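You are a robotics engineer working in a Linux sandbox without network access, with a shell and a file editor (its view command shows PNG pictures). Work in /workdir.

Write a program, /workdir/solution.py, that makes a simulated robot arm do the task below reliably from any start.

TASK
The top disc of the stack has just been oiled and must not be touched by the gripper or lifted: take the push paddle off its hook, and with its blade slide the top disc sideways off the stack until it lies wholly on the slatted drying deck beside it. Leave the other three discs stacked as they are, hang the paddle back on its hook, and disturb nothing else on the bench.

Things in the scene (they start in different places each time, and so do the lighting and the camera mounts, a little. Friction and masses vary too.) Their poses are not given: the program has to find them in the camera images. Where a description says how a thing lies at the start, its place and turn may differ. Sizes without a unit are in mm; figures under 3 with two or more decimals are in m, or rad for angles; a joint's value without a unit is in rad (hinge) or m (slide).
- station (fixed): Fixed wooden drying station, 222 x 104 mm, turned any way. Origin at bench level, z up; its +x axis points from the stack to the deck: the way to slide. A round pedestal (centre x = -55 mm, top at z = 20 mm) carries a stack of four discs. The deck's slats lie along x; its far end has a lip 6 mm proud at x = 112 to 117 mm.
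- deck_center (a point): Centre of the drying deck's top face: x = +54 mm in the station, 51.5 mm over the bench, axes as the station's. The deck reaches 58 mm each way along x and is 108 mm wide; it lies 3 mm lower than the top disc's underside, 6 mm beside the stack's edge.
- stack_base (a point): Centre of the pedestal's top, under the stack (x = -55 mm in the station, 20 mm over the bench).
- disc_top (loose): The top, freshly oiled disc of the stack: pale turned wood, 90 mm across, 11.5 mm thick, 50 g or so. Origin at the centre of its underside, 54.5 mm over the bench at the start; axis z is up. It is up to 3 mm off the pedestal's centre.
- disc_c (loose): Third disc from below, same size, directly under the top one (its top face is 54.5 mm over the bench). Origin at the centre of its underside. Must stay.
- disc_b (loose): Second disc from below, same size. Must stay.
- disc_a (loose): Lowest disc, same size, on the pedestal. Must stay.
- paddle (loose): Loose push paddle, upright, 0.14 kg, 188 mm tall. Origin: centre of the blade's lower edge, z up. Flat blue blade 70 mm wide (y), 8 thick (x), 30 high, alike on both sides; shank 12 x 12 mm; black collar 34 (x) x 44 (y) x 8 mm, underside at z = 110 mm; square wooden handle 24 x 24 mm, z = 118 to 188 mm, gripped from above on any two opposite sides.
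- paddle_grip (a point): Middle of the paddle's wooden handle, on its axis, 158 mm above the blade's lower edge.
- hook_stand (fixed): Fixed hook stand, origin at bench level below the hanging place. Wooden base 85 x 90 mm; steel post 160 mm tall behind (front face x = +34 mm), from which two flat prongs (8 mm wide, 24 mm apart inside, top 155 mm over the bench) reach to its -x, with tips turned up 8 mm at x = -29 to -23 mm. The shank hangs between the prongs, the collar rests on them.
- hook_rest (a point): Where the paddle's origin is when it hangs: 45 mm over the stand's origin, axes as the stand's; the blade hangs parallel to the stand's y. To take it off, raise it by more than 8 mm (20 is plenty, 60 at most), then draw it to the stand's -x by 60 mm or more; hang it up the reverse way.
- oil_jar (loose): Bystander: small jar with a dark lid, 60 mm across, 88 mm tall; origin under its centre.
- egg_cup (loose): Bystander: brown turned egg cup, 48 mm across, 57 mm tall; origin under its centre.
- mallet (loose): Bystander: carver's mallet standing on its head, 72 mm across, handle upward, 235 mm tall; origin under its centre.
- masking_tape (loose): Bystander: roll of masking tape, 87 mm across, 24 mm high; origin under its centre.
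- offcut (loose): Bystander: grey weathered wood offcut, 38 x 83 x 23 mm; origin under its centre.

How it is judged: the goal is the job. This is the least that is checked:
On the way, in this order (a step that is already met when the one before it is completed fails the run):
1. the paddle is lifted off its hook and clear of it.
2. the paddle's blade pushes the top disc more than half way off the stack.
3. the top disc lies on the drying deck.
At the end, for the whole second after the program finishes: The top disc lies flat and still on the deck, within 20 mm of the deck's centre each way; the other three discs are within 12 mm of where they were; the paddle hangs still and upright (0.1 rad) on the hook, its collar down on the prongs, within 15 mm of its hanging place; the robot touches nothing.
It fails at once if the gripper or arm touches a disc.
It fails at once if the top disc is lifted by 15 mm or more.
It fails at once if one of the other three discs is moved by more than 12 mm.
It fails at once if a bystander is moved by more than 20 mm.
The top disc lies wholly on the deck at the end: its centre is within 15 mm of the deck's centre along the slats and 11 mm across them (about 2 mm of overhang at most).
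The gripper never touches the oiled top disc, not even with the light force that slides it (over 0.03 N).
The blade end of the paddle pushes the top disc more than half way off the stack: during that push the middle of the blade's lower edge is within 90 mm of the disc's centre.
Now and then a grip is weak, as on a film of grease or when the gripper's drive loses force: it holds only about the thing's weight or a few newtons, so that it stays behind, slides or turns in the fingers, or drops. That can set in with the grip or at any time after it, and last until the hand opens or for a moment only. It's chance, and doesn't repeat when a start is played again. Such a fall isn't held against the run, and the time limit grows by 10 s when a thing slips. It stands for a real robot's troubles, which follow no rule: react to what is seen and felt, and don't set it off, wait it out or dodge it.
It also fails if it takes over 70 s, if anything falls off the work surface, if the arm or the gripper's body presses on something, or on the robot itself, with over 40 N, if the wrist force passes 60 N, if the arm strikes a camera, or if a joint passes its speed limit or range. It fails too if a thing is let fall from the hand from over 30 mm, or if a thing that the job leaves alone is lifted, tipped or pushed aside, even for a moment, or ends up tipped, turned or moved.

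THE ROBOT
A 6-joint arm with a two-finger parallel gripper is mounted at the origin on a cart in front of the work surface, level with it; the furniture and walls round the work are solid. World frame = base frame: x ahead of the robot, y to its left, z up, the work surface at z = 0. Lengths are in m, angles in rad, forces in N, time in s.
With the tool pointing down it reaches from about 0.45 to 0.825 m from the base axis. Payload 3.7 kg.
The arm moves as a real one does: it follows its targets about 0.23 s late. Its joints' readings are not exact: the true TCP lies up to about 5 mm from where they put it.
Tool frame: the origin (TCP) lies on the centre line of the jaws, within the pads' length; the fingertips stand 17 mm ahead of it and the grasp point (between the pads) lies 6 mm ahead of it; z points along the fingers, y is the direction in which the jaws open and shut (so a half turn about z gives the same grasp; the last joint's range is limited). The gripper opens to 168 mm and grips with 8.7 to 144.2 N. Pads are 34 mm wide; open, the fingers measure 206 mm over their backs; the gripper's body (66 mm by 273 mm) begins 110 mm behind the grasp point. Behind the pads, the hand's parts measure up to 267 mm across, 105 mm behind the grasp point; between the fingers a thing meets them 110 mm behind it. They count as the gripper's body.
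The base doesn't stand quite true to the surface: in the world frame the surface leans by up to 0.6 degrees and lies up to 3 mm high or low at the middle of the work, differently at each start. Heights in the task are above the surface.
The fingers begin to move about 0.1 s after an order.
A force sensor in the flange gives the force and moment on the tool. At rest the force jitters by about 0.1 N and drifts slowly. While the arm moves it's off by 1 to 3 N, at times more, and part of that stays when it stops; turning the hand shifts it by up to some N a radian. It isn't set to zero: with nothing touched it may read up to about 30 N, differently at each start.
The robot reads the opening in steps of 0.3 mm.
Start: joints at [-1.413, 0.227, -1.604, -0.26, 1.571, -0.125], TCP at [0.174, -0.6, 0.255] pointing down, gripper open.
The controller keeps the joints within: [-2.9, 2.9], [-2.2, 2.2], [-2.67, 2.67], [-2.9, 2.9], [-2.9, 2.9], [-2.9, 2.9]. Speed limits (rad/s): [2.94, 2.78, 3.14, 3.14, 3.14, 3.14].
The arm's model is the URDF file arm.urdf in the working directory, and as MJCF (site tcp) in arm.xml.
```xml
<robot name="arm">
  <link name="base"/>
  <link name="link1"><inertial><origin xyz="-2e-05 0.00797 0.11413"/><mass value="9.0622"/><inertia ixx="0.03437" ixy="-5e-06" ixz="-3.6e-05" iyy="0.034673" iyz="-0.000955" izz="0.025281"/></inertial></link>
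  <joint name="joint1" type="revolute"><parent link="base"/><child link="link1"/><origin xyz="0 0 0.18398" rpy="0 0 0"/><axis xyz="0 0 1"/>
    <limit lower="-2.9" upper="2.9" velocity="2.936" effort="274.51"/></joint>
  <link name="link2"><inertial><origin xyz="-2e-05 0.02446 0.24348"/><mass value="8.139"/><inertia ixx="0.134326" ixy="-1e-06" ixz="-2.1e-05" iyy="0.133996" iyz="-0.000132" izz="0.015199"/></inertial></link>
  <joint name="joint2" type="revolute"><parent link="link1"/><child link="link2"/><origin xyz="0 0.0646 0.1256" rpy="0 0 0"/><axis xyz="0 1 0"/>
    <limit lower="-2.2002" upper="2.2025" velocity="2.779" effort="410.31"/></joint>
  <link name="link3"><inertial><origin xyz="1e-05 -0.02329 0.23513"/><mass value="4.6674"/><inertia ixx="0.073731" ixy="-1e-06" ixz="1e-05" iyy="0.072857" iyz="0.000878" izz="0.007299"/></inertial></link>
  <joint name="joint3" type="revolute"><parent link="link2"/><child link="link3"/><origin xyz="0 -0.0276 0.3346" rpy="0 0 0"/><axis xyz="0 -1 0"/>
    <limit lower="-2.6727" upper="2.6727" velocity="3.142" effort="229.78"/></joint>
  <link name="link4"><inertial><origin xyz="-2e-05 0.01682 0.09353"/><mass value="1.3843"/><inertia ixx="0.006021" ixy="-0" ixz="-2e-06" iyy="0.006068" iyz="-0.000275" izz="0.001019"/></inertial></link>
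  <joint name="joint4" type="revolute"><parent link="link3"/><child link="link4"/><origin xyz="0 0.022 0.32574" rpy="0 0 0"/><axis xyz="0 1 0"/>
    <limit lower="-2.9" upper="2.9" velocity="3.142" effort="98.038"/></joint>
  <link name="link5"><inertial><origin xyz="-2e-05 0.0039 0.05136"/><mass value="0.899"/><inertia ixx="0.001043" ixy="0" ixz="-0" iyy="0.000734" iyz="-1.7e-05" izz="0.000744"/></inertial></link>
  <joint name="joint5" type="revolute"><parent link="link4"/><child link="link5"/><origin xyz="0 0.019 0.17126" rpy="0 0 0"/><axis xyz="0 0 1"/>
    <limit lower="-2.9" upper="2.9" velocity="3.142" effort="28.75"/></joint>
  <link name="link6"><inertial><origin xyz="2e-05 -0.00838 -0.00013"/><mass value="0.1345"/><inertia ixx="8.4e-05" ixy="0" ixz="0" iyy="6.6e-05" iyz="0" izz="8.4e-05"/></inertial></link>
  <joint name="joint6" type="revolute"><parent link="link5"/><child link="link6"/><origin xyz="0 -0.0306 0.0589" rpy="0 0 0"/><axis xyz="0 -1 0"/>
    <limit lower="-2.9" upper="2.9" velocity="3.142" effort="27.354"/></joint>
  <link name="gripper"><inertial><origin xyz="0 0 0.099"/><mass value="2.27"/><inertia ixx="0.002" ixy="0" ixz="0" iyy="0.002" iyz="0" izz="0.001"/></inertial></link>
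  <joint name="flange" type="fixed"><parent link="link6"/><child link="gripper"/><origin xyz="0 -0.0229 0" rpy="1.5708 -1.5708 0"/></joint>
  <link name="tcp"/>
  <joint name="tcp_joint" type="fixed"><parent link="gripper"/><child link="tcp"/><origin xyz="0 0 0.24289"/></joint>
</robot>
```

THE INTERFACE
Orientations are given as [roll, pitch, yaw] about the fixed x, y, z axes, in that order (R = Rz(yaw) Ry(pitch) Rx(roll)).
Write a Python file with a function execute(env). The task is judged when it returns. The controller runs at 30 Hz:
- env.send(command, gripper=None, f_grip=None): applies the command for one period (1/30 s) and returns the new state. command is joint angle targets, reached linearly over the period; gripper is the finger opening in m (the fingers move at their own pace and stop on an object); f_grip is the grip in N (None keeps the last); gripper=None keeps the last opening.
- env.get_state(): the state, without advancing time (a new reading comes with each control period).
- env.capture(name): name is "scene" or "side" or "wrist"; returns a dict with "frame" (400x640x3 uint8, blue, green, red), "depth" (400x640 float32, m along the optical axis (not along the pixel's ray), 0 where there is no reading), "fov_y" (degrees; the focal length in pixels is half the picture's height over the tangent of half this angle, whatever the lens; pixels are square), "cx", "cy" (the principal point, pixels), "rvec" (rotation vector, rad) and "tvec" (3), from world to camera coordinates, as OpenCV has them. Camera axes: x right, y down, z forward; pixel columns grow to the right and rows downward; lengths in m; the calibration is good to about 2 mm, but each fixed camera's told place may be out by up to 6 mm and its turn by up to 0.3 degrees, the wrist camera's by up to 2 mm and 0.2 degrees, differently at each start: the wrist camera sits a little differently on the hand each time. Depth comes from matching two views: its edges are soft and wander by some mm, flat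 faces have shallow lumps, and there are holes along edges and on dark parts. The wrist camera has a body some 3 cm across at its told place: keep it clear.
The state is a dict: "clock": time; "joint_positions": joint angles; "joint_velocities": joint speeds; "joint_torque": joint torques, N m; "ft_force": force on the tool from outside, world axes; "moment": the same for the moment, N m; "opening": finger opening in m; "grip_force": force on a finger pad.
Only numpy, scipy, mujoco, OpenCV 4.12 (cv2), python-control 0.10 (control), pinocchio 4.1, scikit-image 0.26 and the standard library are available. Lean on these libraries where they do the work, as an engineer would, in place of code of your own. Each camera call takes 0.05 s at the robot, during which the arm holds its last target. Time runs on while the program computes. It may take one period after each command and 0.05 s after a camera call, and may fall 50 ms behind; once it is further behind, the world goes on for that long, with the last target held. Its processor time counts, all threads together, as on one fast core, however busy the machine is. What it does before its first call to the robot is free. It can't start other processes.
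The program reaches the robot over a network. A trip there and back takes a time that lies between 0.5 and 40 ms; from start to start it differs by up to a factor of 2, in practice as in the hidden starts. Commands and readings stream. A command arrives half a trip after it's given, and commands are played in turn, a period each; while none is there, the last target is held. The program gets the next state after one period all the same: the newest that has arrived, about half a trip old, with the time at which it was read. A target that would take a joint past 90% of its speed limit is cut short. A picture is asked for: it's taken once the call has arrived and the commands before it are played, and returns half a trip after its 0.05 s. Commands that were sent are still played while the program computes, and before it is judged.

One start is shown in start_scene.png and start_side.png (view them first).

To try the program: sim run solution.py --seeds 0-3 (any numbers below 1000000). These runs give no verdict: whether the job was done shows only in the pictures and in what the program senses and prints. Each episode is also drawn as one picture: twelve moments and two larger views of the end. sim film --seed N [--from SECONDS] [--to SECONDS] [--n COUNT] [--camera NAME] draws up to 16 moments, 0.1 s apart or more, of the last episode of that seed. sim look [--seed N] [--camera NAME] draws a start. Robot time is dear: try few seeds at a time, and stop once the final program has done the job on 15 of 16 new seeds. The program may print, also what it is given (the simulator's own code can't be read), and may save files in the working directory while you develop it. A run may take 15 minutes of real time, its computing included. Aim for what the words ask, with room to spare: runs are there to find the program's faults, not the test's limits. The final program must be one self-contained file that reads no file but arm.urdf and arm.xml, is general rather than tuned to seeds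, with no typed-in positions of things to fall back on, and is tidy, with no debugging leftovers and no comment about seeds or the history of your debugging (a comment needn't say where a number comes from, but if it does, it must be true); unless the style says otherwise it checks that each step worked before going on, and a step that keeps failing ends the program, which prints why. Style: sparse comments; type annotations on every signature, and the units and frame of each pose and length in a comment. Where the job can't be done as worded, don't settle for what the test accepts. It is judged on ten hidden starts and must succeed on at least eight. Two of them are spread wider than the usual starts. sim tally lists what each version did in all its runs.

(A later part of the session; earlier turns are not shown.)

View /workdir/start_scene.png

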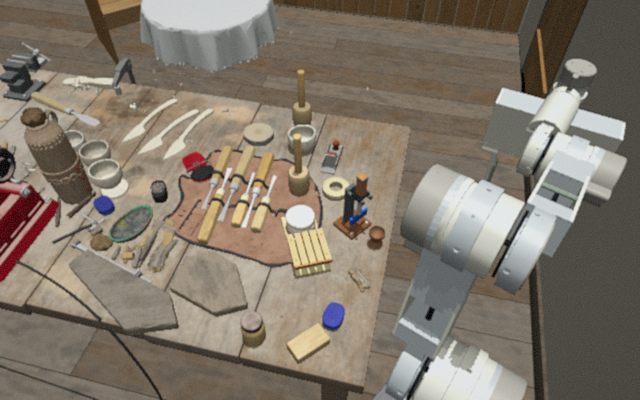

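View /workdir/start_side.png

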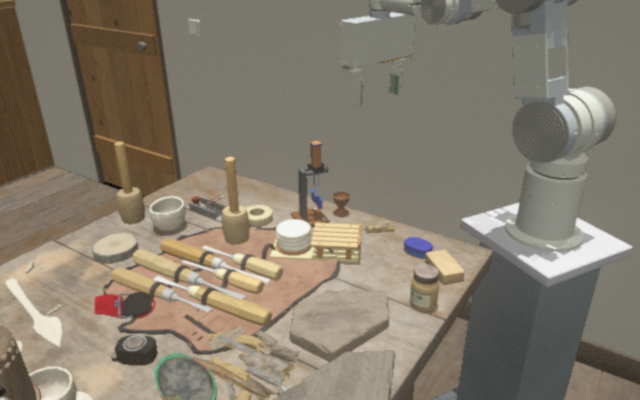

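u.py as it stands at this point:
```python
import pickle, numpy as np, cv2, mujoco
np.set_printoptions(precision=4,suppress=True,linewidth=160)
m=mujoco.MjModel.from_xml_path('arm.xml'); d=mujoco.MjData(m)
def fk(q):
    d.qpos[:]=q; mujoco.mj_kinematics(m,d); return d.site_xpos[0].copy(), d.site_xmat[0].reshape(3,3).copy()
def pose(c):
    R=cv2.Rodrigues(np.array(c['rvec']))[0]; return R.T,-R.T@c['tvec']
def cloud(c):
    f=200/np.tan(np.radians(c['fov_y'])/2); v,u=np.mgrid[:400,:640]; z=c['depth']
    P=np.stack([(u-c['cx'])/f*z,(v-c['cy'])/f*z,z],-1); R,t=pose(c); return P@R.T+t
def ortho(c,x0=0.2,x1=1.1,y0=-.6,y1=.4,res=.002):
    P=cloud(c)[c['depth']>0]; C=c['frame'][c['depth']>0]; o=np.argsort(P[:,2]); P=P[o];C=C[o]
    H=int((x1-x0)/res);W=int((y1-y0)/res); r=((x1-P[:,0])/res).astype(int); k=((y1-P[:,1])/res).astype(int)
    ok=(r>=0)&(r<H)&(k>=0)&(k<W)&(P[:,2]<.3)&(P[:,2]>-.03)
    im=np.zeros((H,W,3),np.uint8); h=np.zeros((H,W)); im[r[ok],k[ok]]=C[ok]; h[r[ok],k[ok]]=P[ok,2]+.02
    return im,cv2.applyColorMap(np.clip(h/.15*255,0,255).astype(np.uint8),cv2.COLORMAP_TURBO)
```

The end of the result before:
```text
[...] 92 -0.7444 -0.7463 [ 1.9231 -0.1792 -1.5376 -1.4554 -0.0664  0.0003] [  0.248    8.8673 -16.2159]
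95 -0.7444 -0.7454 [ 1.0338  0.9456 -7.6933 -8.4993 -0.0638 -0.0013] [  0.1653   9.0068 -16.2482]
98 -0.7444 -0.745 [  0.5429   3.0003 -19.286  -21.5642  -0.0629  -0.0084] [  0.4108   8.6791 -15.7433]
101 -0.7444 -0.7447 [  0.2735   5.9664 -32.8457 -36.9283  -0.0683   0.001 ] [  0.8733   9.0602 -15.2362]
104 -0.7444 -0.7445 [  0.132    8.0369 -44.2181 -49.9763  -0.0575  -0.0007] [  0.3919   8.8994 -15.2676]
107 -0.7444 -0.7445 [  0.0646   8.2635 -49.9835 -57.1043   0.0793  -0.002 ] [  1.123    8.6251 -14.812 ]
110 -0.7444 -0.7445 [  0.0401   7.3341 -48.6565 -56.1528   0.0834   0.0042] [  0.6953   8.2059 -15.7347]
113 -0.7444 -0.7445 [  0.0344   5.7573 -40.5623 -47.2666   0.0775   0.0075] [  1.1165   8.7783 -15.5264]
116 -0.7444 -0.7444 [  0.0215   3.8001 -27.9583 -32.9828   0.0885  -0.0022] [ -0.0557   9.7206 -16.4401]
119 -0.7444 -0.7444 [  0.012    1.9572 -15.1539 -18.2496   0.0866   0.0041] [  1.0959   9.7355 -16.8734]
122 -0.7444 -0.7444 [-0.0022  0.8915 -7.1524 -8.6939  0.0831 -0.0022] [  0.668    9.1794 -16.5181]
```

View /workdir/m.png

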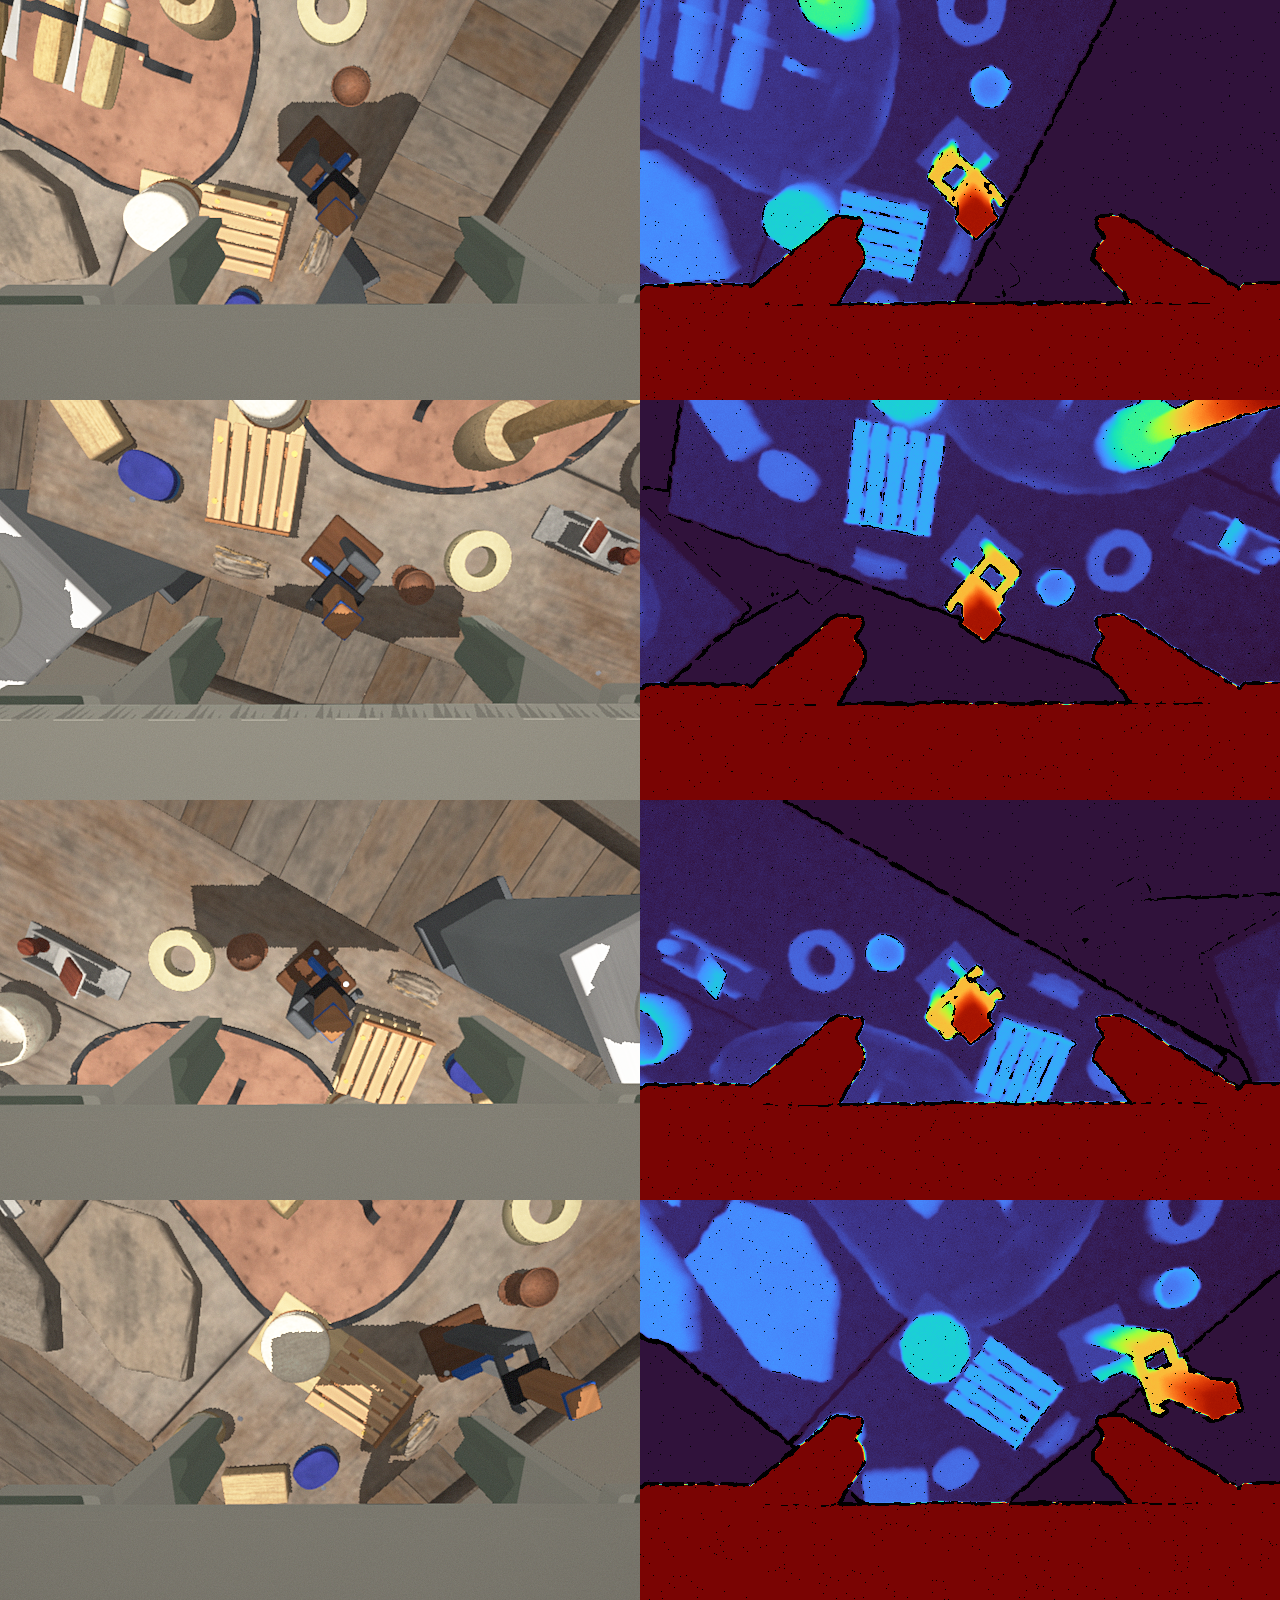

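```bash
cd /workdir; python -c "
from u import *
import glob
F=sorted(glob.glob('d/v_*'))
def dv(c,lo,hi):
    z=cloud(c)[...,2]; im=cv2.applyColorMap(np.clip((z-lo)/(hi-lo)*255,0,255).astype(np.uint8),cv2.COLORMAP_TURBO); im[c['depth']==0]=0; return im
rows=[]
for f in F:
  D=pickle.load(open(f,'rb'));r=[]
  for i,sl,lo,hi in ((2,np.s_[110:260,250:400],.13,.245),(6,np.s_[95:245,250:400],.04,.075)):
    c=D['w'][i];r+=[c['frame'][sl],dv(c,lo,hi)[sl]]
  rows.append(np.hstack(r))
cv2.imwrite('m.png',cv2.resize(np.vstack(rows),None,fx=2.6,fy=2.6,interpolation=cv2.INTER_CUBIC))
"
```

View /workdir/m.png

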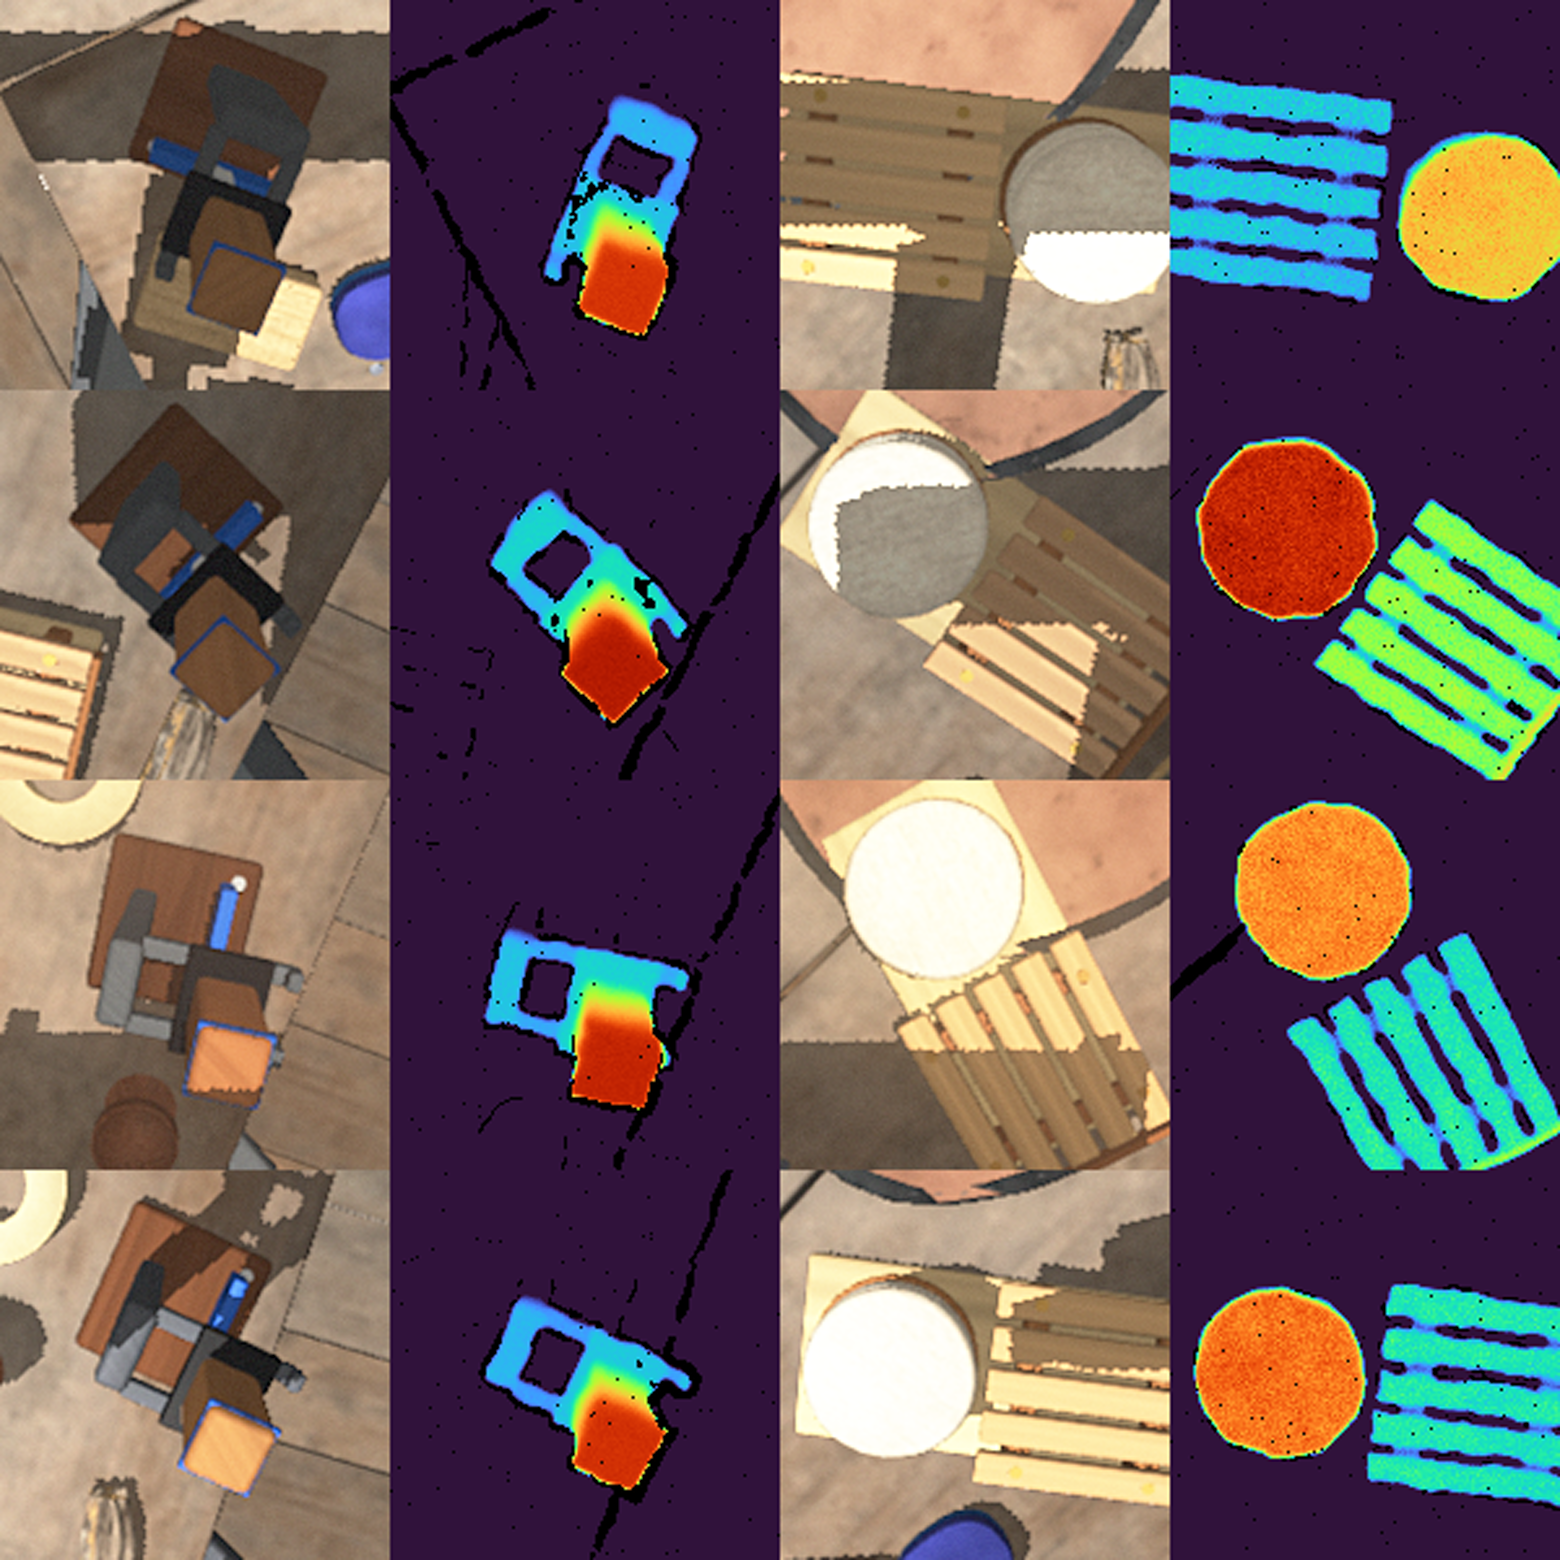

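```bash
cd /workdir; cat > t1.py <<'E'
from u import *
import glob
F=sorted(glob.glob('d/v_*'));rows=[]
for f in F:
  D=pickle.load(open(f,'rb'));r=[]
  for i in (2,3,4):
    c=D['w'][i];P=cloud(c);ok=c['depth']>0
    near=ok&(np.linalg.norm(P[...,:2]-D['hk'],axis=-1)<.04)&(P[...,2]<.25)
    top=np.median(P[near&(P[...,2]>np.percentile(P[near,2],95)-.005),2]); k=near&(abs(P[...,2]-top)<.003)
    cen=P[k].mean(0); (rc,wh,a)=cv2.minAreaRect((P[k][:,:2]*1000).astype(np.float32))
    near=ok&(np.linalg.norm(P[...,:2]-cen[:2],axis=-1)<.07); k2=near&(P[...,2]>top-.085)&(P[...,2]<top-.06)&(np.linalg.norm(P[...,:2]-cen[:2],axis=-1)>.03)
    d=P[k2].mean(0)-cen; y=np.arctan2(d[1],d[0]); a=np.radians(a); y=y+((a-y+np.pi/4)%(np.pi/2)-np.pi/4)
    print(cen*1000,np.round(wh,1),np.degrees(y).round(1))
    Q=(P[near]-cen)@np.array([[np.cos(y),-np.sin(y),0],[np.sin(y),np.cos(y),0],[0,0,1]]);Q[:,2]+=.233
    r.append(Q)
  Q=np.vstack(r);Q=Q[np.argsort(Q[:,2])];im=np.zeros((420,840,3),np.uint8)
  col=cv2.applyColorMap(np.clip(Q[:,2]/.24*255,0,255).astype(np.uint8),cv2.COLORMAP_TURBO)[:,0]
  for q,cc in zip(Q,col):
    cv2.circle(im,(int(210+q[0]*3000),int(210-q[1]*3000)),1,cc.tolist(),-1);cv2.circle(im,(int(630+q[0]*1700),int(415-q[2]*1700)),0,cc.tolist(),-1)
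  for g in range(0,420,30): im[g,:420]//=2;im[:,g]//=2
  rows.append(im)
cv2.imwrite('m.png',np.vstack([np.hstack(rows[:2]),np.hstack(rows[2:])]))
E
python t1.py; for s in $(seq 7 22); do sim look --seed $s; done | tail -1; python -c "
import cv2,numpy as np,glob,os
F=sorted(glob.glob('pics/look_*'),key=os.path.getmtime)[-16:]
im=[cv2.resize(cv2.imread(f)[90:370,170:450],None,fx=1.4,fy=1.4) for f in F]
cv2.imwrite('m2.png',np.vstack([np.hstack(im[i:i+4]) for i in (0,4,8,12)]))"
```

View /workdir/m.png

View /workdir/m2.png

```text
[440.3146  46.0289 229.9352] [21.9 23.8] -15.5
[439.1302  46.7888 229.9545] [23.9 22.2] -16.9
[439.9791  44.4367 229.8408] [22.8 22.3] -13.9
[ 473.5584 -327.9971  236.3372] [23.5 23.6] 11.6
[ 473.4701 -327.0459  236.3965] [22.1 24. ] 12.4
[ 472.4934 -328.3658  236.322 ] [22.8 23.9] 10.7
[ 504.863  -408.1982  233.7066] [23.2 24.1] 37.5
[ 502.5858 -407.867   233.6558] [24.1 23.1] 35.1
[ 505.4008 -411.0442  233.6077] [23.9 23.4] 37.4
[ 521.4593 -484.1484  230.7303] [22.1 22.8] 20.5
[ 521.5552 -483.4788  230.7496] [22.2 22.3] 21.6
[ 520.5555 -483.8243  230.6454] [23.1 22.9] 24.0
picture: /workdir/pics/look_23.png
```

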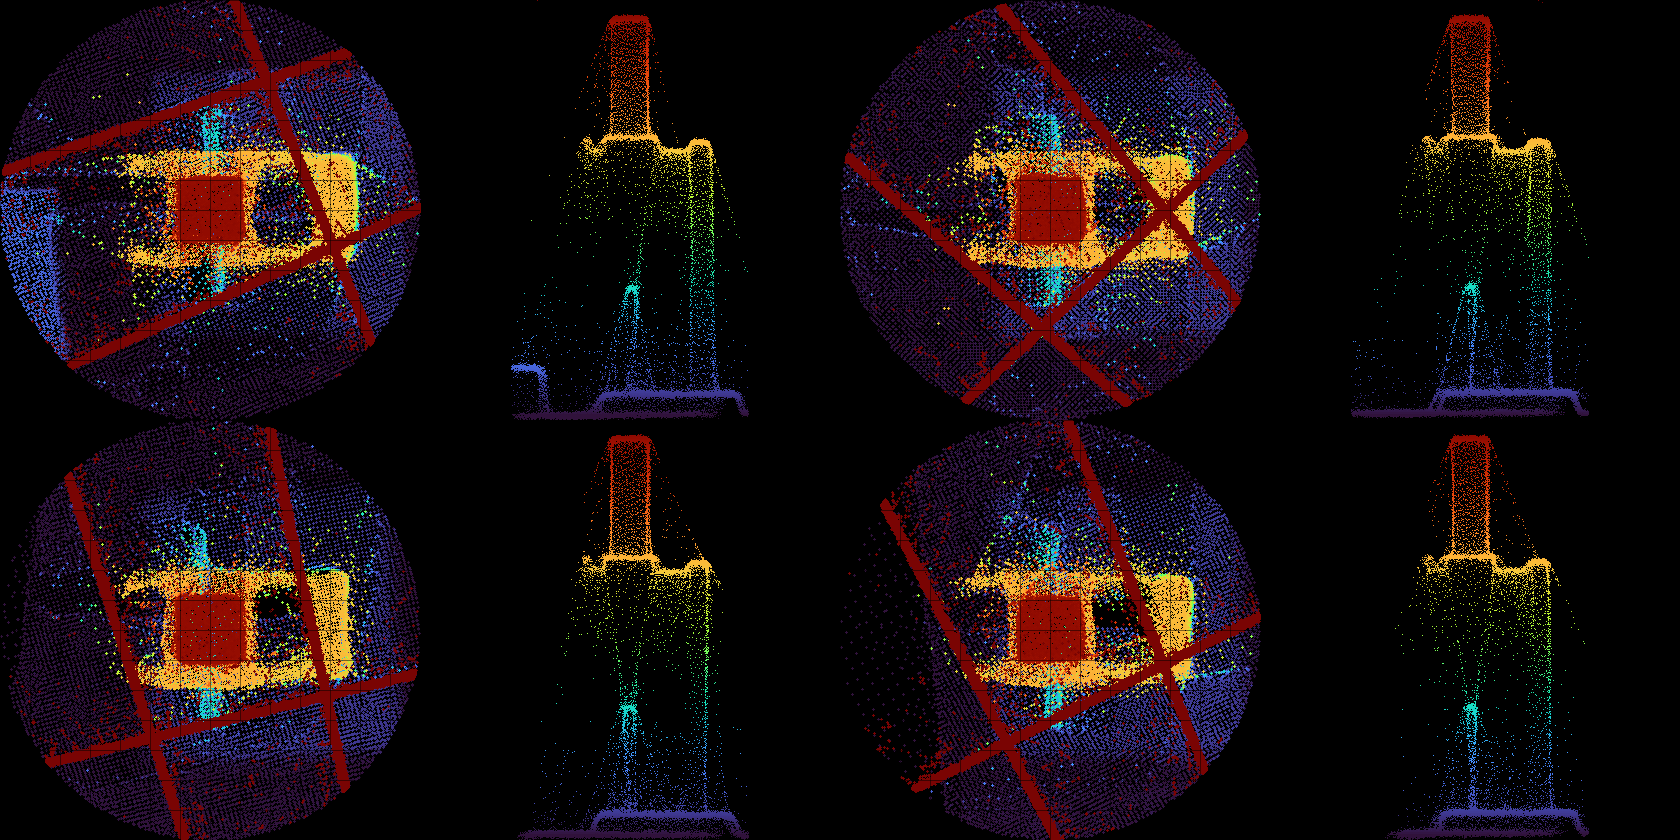

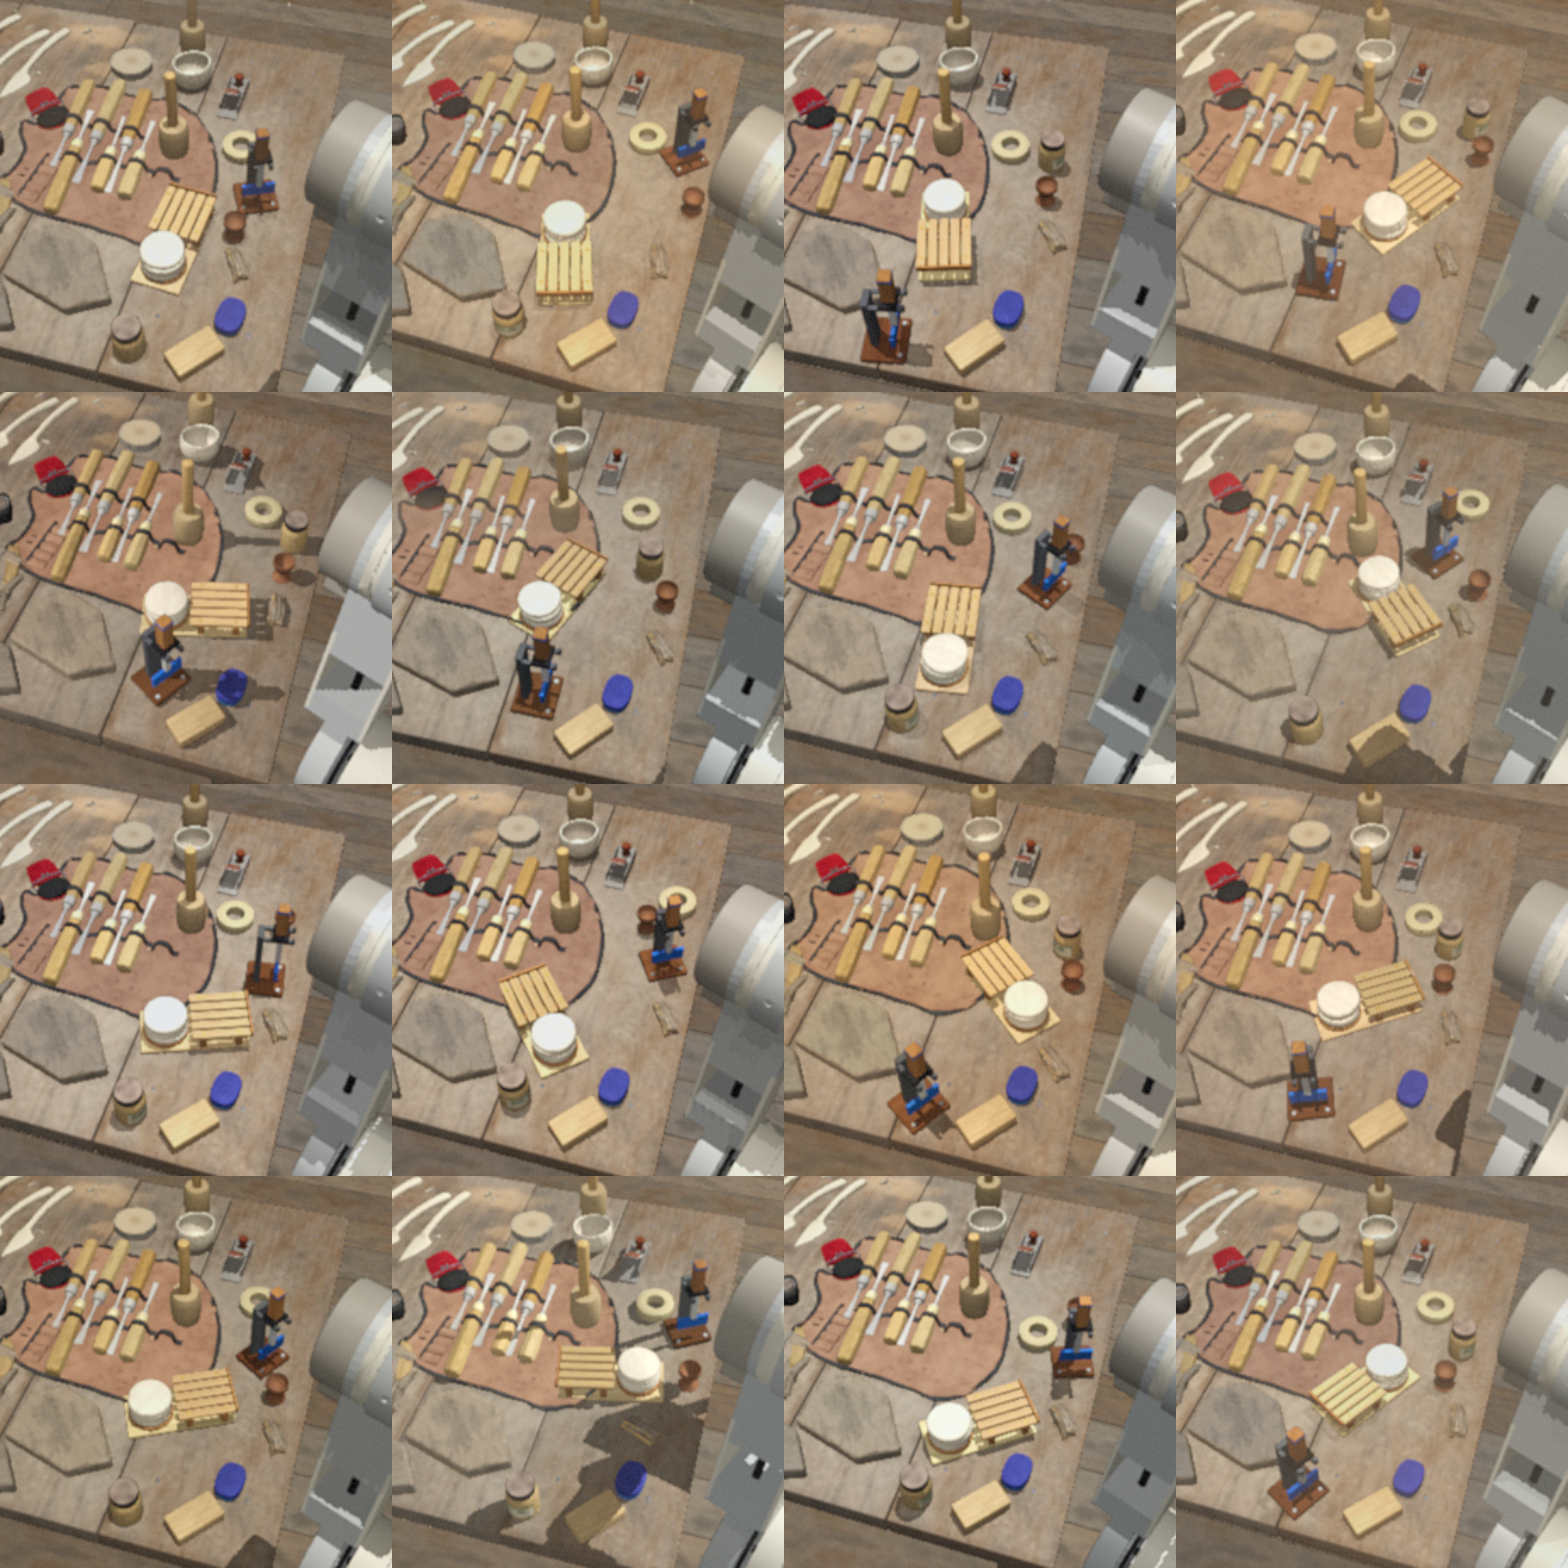

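```bash
cd /workdir; cat > core.py <<'E'
"""Slide the oiled top disc onto the drying deck with the push paddle, then hang the paddle up again.

Lengths are in m, angles in rad, forces in N. Poses are in the world (base) frame unless noted.
"""
from __future__ import annotations

from dataclasses import dataclass
from typing import Any, Callable

import cv2
import mujoco
import numpy as np
from scipy import ndimage, optimize

Array = np.ndarray
DT = 1 / 30  # s

# Station: m, heights over the bench.
DISC_RADIUS, DISC_TOP, DECK_TOP = 0.045, 0.066, 0.0515
DECK_HALF = (0.058, 0.054)
STACK_TO_DECK = 0.109
PUSH_HEIGHT = 0.0585  # blade edge: over the third disc (0.0545), under the landed disc's top (0.063)

# Paddle: m, paddle frame.
PADDLE_TOP, HANDLE_HALF, BLADE_HALF = 0.188, 0.012, (0.004, 0.035)
HOLD_HEIGHT = 0.150  # where the TCP sits on the handle
HANG_HEIGHT = 0.045  # blade edge over the bench on the hook
HOOK_LIFT, HOOK_DRAW = 0.035, 0.070  # m, stand frame: up, then along -x

JAWS_WIDE, JAWS_NARROW = 0.165, 0.056  # m
GRIP_FORCE = 50.0  # N


class Failure(Exception):
    """A step did not work."""


def rot2(yaw: float) -> Array:
    return np.array([[np.cos(yaw), -np.sin(yaw)], [np.sin(yaw), np.cos(yaw)]])


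def wrap(angle: float, period: float = 2 * np.pi) -> float:
    return (angle + period / 2) % period - period / 2


def to_local(xy: Array, pose: Array) -> Array:
    """World xy (m) in the frame of a planar pose (x m, y m, yaw rad)."""
    return (xy - pose[:2]) @ rot2(pose[2])


def to_world(xy: Any, pose: Array) -> Array:
    """Local xy (m) of a planar pose (x m, y m, yaw rad) in the world frame."""
    return np.asarray(xy) @ rot2(pose[2]).T + pose[:2]


def box_distance(xy: Array, centre: Any, half: Any) -> Array:
    """Signed distance (m) to an axis-aligned rectangle, all in one frame."""
    d = np.abs(xy - centre) - half
    return np.linalg.norm(np.maximum(d, 0), axis=-1) + np.minimum(d.max(axis=-1), 0)


def pointing_down(yaw: float) -> Array:
    """Tool orientation (world) with its x axis at the given yaw (rad)."""
    c, s = np.cos(yaw), np.sin(yaw)
    return np.array([[c, s, 0], [s, -c, 0], [0, 0, -1.0]])


class View:
    """The pixels of one picture that have depth, as coloured points (m, world)."""

    def __init__(self, shot: dict) -> None:
        rows, cols = np.nonzero(shot["depth"] > 0)
        focal = shot["depth"].shape[0] / 2 / np.tan(np.radians(shot["fov_y"]) / 2)
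        rotation = cv2.Rodrigues(np.asarray(shot["rvec"], float))[0]
        self.eye = -np.asarray(shot["tvec"]) @ rotation
        self.rays = np.c_[(cols - shot["cx"]) / focal, (rows - shot["cy"]) / focal, np.ones(len(rows))] @ rotation
        self.points = self.eye + self.rays * shot["depth"][rows, cols, None]
        b, g, r = shot["frame"][rows, cols].astype(float).T
        self.blue = (b > 1.4 * r + 8) & (b > 1.15 * g + 5)

    def bench(self) -> Array:
        """Bench plane z = a x + b y + c (m, world) as (a, b, c)."""
        p = self.points[::7]
        p = p[(np.abs(p[:, 2]) < 0.025) & (np.hypot(p[:, 0], p[:, 1]) < 0.95)]
        design = np.c_[p[:, :2], np.ones(len(p))]
        plane = np.array([0, 0, np.percentile(p[:, 2], 35)])
        for band in (0.010, 0.007, 0.005, 0.004, 0.003):
            on = np.abs(design @ plane - p[:, 2]) < band
            plane = np.linalg.lstsq(design[on], p[on, 2], rcond=None)[0]
        return plane

    def near(self, xy: Array, radius: float) -> Array:
        return np.hypot(*(self.points[:, :2] - xy).T) < radius

    def level(self, xy: Array, radius: float, z: float, band: float) -> float:
        """Height (m, world) of the flat face expected at z within radius of xy."""
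        heights = self.points[self.near(xy, radius), 2]
        heights = heights[np.abs(heights - z) < band]
        if len(heights) < 60:
            raise Failure("a face is not where it was expected")
        support = np.searchsorted(np.sort(heights), heights + 0.001) - np.searchsorted(np.sort(heights), heights - 0.001)
        return float(np.median(heights[np.abs(heights - heights[support.argmax()]) < 0.0015]))

    def fit_outline(self, outline: Callable[[Array], Array], guess: Array, z: float, floor: float,
                    ceiling: float = np.inf) -> tuple[Array, float]:
        """Planar pose (m, m, rad; world) of an outline at height z, and the share of pixels that agree with it.

        Pixels higher than floor count as inside, those higher than ceiling are ignored (m, world).
        """
        xy = self.eye[:2] + self.rays[:, :2] * ((z - self.eye[2]) / self.rays[:, 2:])
        keep = (np.hypot(*(xy - guess[:2]).T) < 0.11) & (self.points[:, 2] < ceiling)
        xy, inside = xy[keep], self.points[keep, 2] > floor
        pose = np.array(guess, float)
        for soft, band in ((0.003, 0.012), (0.001, 0.004)):
            rim = np.abs(outline(to_local(xy, pose))) < band
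            if rim.sum() < 60:
                raise Failure("an outline is out of sight")

            def residual(p: Array) -> Array:
                return 0.5 - 0.5 * np.tanh(outline(to_local(xy[rim], p)) / soft) - inside[rim]

            pose = optimize.least_squares(residual, pose, x_scale=[0.001, 0.001, 0.02], ftol=1e-4, max_nfev=20).x
        return pose, float(np.mean(np.abs(residual(pose)) < 0.6))


@dataclass
class Station:
    deck: Array  # deck centre (x m, y m, yaw rad), world
    deck_z: float  # m, world
    slope: Array  # of the bench, world dz/dx and dz/dy

    def z(self, xy: Array, height: float) -> float:
        """World z (m) of a height over the bench (m) at world xy (m)."""
        return float(self.deck_z + height - DECK_TOP + self.slope @ (xy - self.deck[:2]))


@dataclass
class Hook:
    pose: Array  # stand origin (x m, y m, yaw rad), world
    rest_z: float  # blade edge of the hanging paddle, m, world


def survey(views: list[View]) -> tuple[Array, list[Array], Array]:
    """Rough deck pose (m, m, rad), likely handle places (m) and points on the bench (m), all world."""
    points = np.vstack([v.points - np.outer(v.points[:, :2] @ b[:2] + b[2], [0, 0, 1])
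                        for v in views for b in [v.bench()]])
    blue = np.concatenate([v.blue for v in views])
    reach = np.hypot(points[:, 0], points[:, 1])
    keep = (reach > 0.25) & (reach < 0.98) & (points[:, 0] > 0) & (points[:, 2] > 0.01) & (points[:, 2] < 0.30)
    points, blue = points[keep], blue[keep]
    cell, corner = 0.005, np.array([0.0, -1.0])  # m, world
    index = ((points[:, :2] - corner) / cell).astype(int)

    def layer(low: float, high: float) -> Array:
        grid = np.zeros((200, 400), np.float32)
        grid[tuple(index[(points[:, 2] > low) & (points[:, 2] < high)].T)] = 1
        return grid

    disc_layer, deck_layer = layer(DISC_TOP - 0.006, DISC_TOP + 0.007), layer(DECK_TOP - 0.007, DECK_TOP + 0.007)
    offsets = np.moveaxis(np.mgrid[-36:37, -36:37], 0, -1) * cell
    best, deck = -np.inf, np.zeros(3)
    for yaw in np.arange(0, 2 * np.pi, np.pi / 18):
        local = offsets @ rot2(yaw)
        to_disc = np.linalg.norm(local + [STACK_TO_DECK, 0], axis=-1) - DISC_RADIUS
        to_deck = box_distance(local, 0, DECK_HALF)
        ring = np.abs(np.minimum(to_disc, to_deck) - 0.01) < 0.01
        score = sum(cv2.filter2D(grid, -1, (part / part.sum() - ring / ring.sum()).astype(np.float32))
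                    for grid, part in ((disc_layer, to_disc < 0), (deck_layer, to_deck < 0)))
        peak = np.unravel_index(score.argmax(), score.shape)
        if score[peak] > best:
            best, deck = score[peak], np.r_[corner + (np.array(peak) + 0.5) * cell, yaw]

    labels, count = ndimage.label(ndimage.binary_dilation(layer(0.19, 0.245), iterations=2))
    tall = np.where((points[:, 2] > 0.19) & (points[:, 2] < 0.245), labels[tuple(index.T)], 0)
    blade = points[blue & (np.abs(points[:, 2] - 0.06) < 0.025), :2]
    places = [np.median(points[tall == i, :2], axis=0) for i in range(1, count + 1) if np.sum(tall == i) >= 15]
    places = [xy for xy in places if np.sum(np.hypot(*(points[points[:, 2] < 0.17, :2] - xy).T) < 0.06) > 30]
    places.sort(key=lambda xy: -np.sum(np.hypot(*(blade - xy).T) < 0.05))
    return deck, places, points


def locate_disc(view: View, guess: Array, z: float) -> Array:
    """Centre (m, world xy) of the disc whose top face is expected at guess and z (m, world)."""
    z = view.level(guess, 0.03, z, 0.006)
    pose, agreement = view.fit_outline(lambda p: np.linalg.norm(p, axis=-1) - DISC_RADIUS,
                                       np.r_[guess, 0], z, z - 0.004, z + 0.015)
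    print('disc',pose,z,agreement) #DBG
    if agreement < 0.8:
        raise Failure("the top disc is not recognised")
    return pose[:2]


def locate_station(view: View, guess: Array) -> tuple[Station, Array]:
    """The station and the top disc's centre (m, world xy), from a rough deck pose (m, m, rad; world)."""
    bench = view.bench()
    z = view.level(guess[:2], 0.04, bench @ [*guess[:2], 1] + DECK_TOP, 0.008)
    deck, agreement = view.fit_outline(lambda p: box_distance(p, 0, DECK_HALF), guess, z, z - 0.012, z + 0.009)
    station = Station(deck, z, bench[:2])
    stack = to_world([-STACK_TO_DECK, 0], deck)
    disc = locate_disc(view, stack, station.z(stack, DISC_TOP))
    print('deck',deck,z,agreement,bench,to_local(disc,deck)) #DBG
    if agreement < 0.75 or np.linalg.norm(disc - stack) > 0.010:
        raise Failure("the station is not recognised")
    return station, disc


def stand_outline(xy: Array) -> Array:
    """Signed distance (m) to the post, prongs and collar seen from above, stand frame."""
    folded = np.c_[xy[:, 0], np.abs(xy[:, 1])]
    return np.minimum.reduce([box_distance(folded, (0.041, 0), (0.007, 0.020)),
                              box_distance(folded, (0.0095, 0.016), (0.0385, 0.004)),
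                              box_distance(folded, 0, (0.017, 0.022))])


def locate_handle(view: View, guess: Array) -> Array:
    """Centre (m, world xyz) of the top of the hanging paddle's handle, near guess (m, world xy)."""
    z = view.level(guess, 0.03, HANG_HEIGHT + PADDLE_TOP, 0.014)
    top = view.points[view.near(guess, 0.04) & (np.abs(view.points[:, 2] - z) < 0.003), :2]
    centre, size, _ = cv2.minAreaRect((top * 1000).astype(np.float32))
    print('handle',centre,size,z,top.mean(0)) #DBG
    if not all(18 < side < 30 for side in size):
        raise Failure("the paddle's handle is not recognised")
    return np.r_[top.mean(axis=0), z]


def locate_hook(view: View, handle: Array) -> Hook:
    """The hook stand, from the top of the handle (m, world xyz)."""
    rest_z = handle[2] - PADDLE_TOP
    prong_z = rest_z + 0.112
    post = view.near(handle[:2], 0.055) & ~view.near(handle[:2], 0.037) & (np.abs(view.points[:, 2] - prong_z) < 0.008)
    if post.sum() < 60:
        raise Failure("the hook stand is not recognised")
    dx, dy = np.median(view.points[post, :2], axis=0) - handle[:2]
    pose, agreement = view.fit_outline(stand_outline, np.r_[handle[:2], np.arctan2(dy, dx)], prong_z, prong_z - 0.025)
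    print('hook',pose,agreement,to_local(handle[:2],pose)) #DBG
    if agreement < 0.75:
        raise Failure("the hook stand is not recognised")
    return Hook(pose, rest_z)


class Arm:
    """Straight tool-down moves. A pose is the TCP's (x m, y m, z m, yaw rad) in the world, yaw unwrapped."""

    def __init__(self, env: Any) -> None:
        self.env = env
        self.model = mujoco.MjModel.from_xml_path("arm.xml")
        self.data = mujoco.MjData(self.model)
        self.state = env.get_state()
        self.q = np.array(self.state["joint_positions"], float)
        self.pose = np.r_[self.forward(self.q)[0], self.q[0] - self.q[5]]

    def forward(self, q: Array) -> tuple[Array, Array]:
        """TCP position (m) and orientation, world."""
        self.data.qpos[:] = q
        mujoco.mj_kinematics(self.model, self.data)
        site = self.data.site("tcp")
        return site.xpos.copy(), site.xmat.reshape(3, 3).copy()

    def inverse(self, position: Array, rotation: Array, seed: Array) -> Array:
        """Joint angles (rad) near seed for a TCP position (m) and orientation, world."""
        q, jacobian = seed.copy(), np.zeros((6, 6))
        for _ in range(40):
            p, r = self.forward(q)
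            error = np.r_[position - p, cv2.Rodrigues(rotation @ r.T)[0].ravel()]
            if np.abs(error).max() < 2e-5:
                if np.all(np.abs(q) < self.model.jnt_range[:, 1] - 0.03):
                    return q
                break
            mujoco.mj_comPos(self.model, self.data)
            mujoco.mj_jacSite(self.model, self.data, jacobian[:3], jacobian[3:], self.data.site("tcp").id)
            step = jacobian.T @ np.linalg.solve(jacobian @ jacobian.T + 1e-5 * np.eye(6), error)
            q += step * min(1.0, 0.3 / np.abs(step).max())
        raise Failure(f"{position.round(3)} is out of reach")

    def tcp(self) -> tuple[Array, Array]:
        """Measured TCP position (m) and orientation, world."""
        return self.forward(self.state["joint_positions"])

    def step(self, pose: Array) -> None:
        self.q = self.inverse(pose[:3], pointing_down(pose[3]), self.q)
        self.pose = np.array(pose)
        self.state = self.env.send(self.q)

    def move(self, goal: Array, speed: float = 0.25) -> None:
        """Minimum-jerk line to goal at a mean speed (m/s) or less."""
        start, change = self.pose.copy(), goal - self.pose
        distance = np.linalg.norm(change[:3])
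        duration = max(0.3, distance / speed, np.sqrt(distance / speed), abs(change[3]) / 0.9)
        for t in np.linspace(0, 1, int(duration / DT) + 1)[1:]:
            self.step(start + change * t ** 3 * (10 - 15 * t + 6 * t * t))

    def wait(self, duration: float) -> None:
        for _ in range(round(duration / DT)):
            self.step(self.pose)

    def settle(self, tolerance: float = 0.0006) -> None:
        """Wait until the TCP is within tolerance (m) of its target."""
        for _ in range(40):
            self.step(self.pose)
            if np.linalg.norm(self.tcp()[0] - self.pose[:3]) < tolerance and abs(self.q[5] - self.state["joint_positions"][5]) < 0.005:
                return

    def jaws(self, opening: float, force: float | None = None) -> None:
        self.state = self.env.send(self.q, gripper=opening, f_grip=force)

    def look(self, camera: str = "wrist") -> View:
        return View(self.env.capture(camera))

    def yaw_for(self, heading: float, xy: Array) -> float:
        """The tool yaw (rad) nearest the present one that puts the jaws along heading at xy (m, world)."""
        bearing = np.arctan2(xy[1], xy[0]) - 0.14
        options = bearing + wrap(heading + np.pi / 2 - bearing, np.pi) + np.pi * np.arange(-1, 2)
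        return float(min(options[np.abs(options - bearing) < 2.4], key=lambda yaw: abs(yaw - self.pose[3])))
E
cat > ex1.py <<'E'
import pickle,glob
class Log:
    def __init__(s,env): s.e=env;s.L=[];s.C=[]
    def send(s,q,**k): r=s.e.send(q,**k);s.L.append((q.copy(),r));return r
    def get_state(s): return s.e.get_state()
    def capture(s,n): c=s.e.capture(n);c['n']=n;c['s']=s.e.get_state();s.C.append(c);return c
def execute(env):
    env=Log(env)
    try: run(env)
    finally: pickle.dump((env.L,env.C),open(f'd/e{len(glob.glob("d/e*"))}.pkl','wb'))
def run(env):
    a=Arm(env);deck,places,pts=survey([a.look('scene'),a.look('side')]);print(deck,places)
    def over(xy,yaw,z,off): return np.r_[xy-rot2(yaw)@off,z,yaw]
    a.move(a.pose+[0,0,.045,0])
    mid=to_world([-.05,0],deck); y=a.yaw_for(deck[2],mid)
    a.move(over(mid,y,.29,[.05,0]),.35);a.settle();st,disc=locate_station(a.look(),deck)
    a.move(over(places[0],y,.29,[.09,-.01]),.35);a.settle();v=a.look();h=locate_handle(v,places[0]);hk=locate_hook(v,h)
    y=a.yaw_for(hk.pose[2],h[:2]);a.jaws(JAWS_NARROW)
    a.move(np.r_[h[:2],.28,y]);a.settle();h=locate_handle(a.look(),h[:2])
    g=np.r_[h[:2],hk.rest_z+HOLD_HEIGHT,y];a.move(g,.12);a.settle();a.look()
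    a.jaws(0,GRIP_FORCE);a.wait(1);a.look();print(a.state)
    a.move(g+[0,0,HOOK_LIFT,0],.06);a.settle();a.look()
    out=np.r_[to_world([-HOOK_DRAW,0],np.r_[h[:2],hk.pose[2]]),g[2]+HOOK_LIFT,y];a.move(out,.1);a.settle();a.look()
    a.move(out+[0,0,.11,0]);a.move(np.r_[st.deck[:2],a.pose[2],a.yaw_for(st.deck[2],st.deck[:2])],.2)
    p=np.r_[to_world([-.02,0],st.deck),st.deck_z+HOLD_HEIGHT+.005,a.pose[3]];a.move(p,.12);a.settle();a.look();a.wait(.2)
    f0=a.state['ft_force'][2]
    for i in range(90):
        a.step(a.pose-[0,0,.005*DT,0]);f=a.state['ft_force'][2]-f0
        if i>20:print(round((a.pose[2]-HOLD_HEIGHT-st.deck_z)*1e3,2),round((a.tcp()[0][2]-HOLD_HEIGHT-st.deck_z)*1e3,2),round(f,2))
        if f>2.5:break
    for i in range(8):
        a.step(p);print('b',round((a.tcp()[0][2]-HOLD_HEIGHT-st.deck_z)*1e3,2),round(a.state['ft_force'][2]-f0,2))
    a.settle();a.look()
E
cat core.py ex1.py > t.py; sim run t.py --seeds 0-1
```

```text
seed 0: stopped at 3.38 s: the program stopped with an error, or used up its computing time (3.38 s, 0.47 s of it while the program computed)
  peaks (forces smoothed over 0.04 s; joint_speed as a share of its limit): {'wrist_N': 2.66, 'joint_speed': 0.43}
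  printed:
    Traceback (most recent call last):
      File "/workdir/t.py", line 322, in execute
        try: run(env)
             ~~~^^^^^
      File "/workdir/t.py", line 329, in run
        a.move(over(mid,y,.29,[.05,0]),.35);a.settle();st,disc=locate_station(a.look(),deck)
                                                               ~~~~~~~~~~~~~~^^^^^^^^^^^^^^^
      File "/workdir/t.py", line 200, in locate_station
        disc = locate_disc(view, stack, station.z(stack, DISC_TOP))
      File "/workdir/t.py", line 189, in locate_disc
        raise Failure("the top disc is not recognised")
    program.Failure: the top disc is not recognised
    [ 0.4675     -0.1675      3.83972435] [array([ 0.46866463, -0.32605829]), array([ 0.72410973, -0.3175677 ])]
    disc [ 5.52540226e-01 -9.61924138e-02  6.63249423e+05] 0.07168632518615553 0.6453794139744553
seed 1: stopped at 3.46 s: the program stopped with an error, or used up its computing time (3.46 s, 0.44 s of it while the program computed)
  peaks (forces smoothed over 0.04 s; joint_speed as a share of its limit): {'wrist_N': 2.49, 'joint_speed': 0.43}
  printed:
    Traceback (most recent call last):
      File "/workdir/t.py", line 322, in execute
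        try: run(env)
             ~~~^^^^^
      File "/workdir/t.py", line 329, in run
        a.move(over(mid,y,.29,[.05,0]),.35);a.settle();st,disc=locate_station(a.look(),deck)
                                                               ~~~~~~~~~~~~~~^^^^^^^^^^^^^^^
      File "/workdir/t.py", line 200, in locate_station
        disc = locate_disc(view, stack, station.z(stack, DISC_TOP))
      File "/workdir/t.py", line 189, in locate_disc
        raise Failure("the top disc is not recognised")
    program.Failure: the top disc is not recognised
    [ 0.5075    -0.1475     3.4906585] [array([ 0.50375047, -0.40709322]), array([ 0.74687746, -0.33167185])]
    disc [ 6.12244694e-01 -1.08863708e-01 -2.45266398e+06] 0.06580668030971254 0.6661538461538462
seed 0 drawn, picture: /workdir/pics/film_7_0.png
seed 1 drawn, picture: /workdir/pics/film_7_1.png
2 run
```

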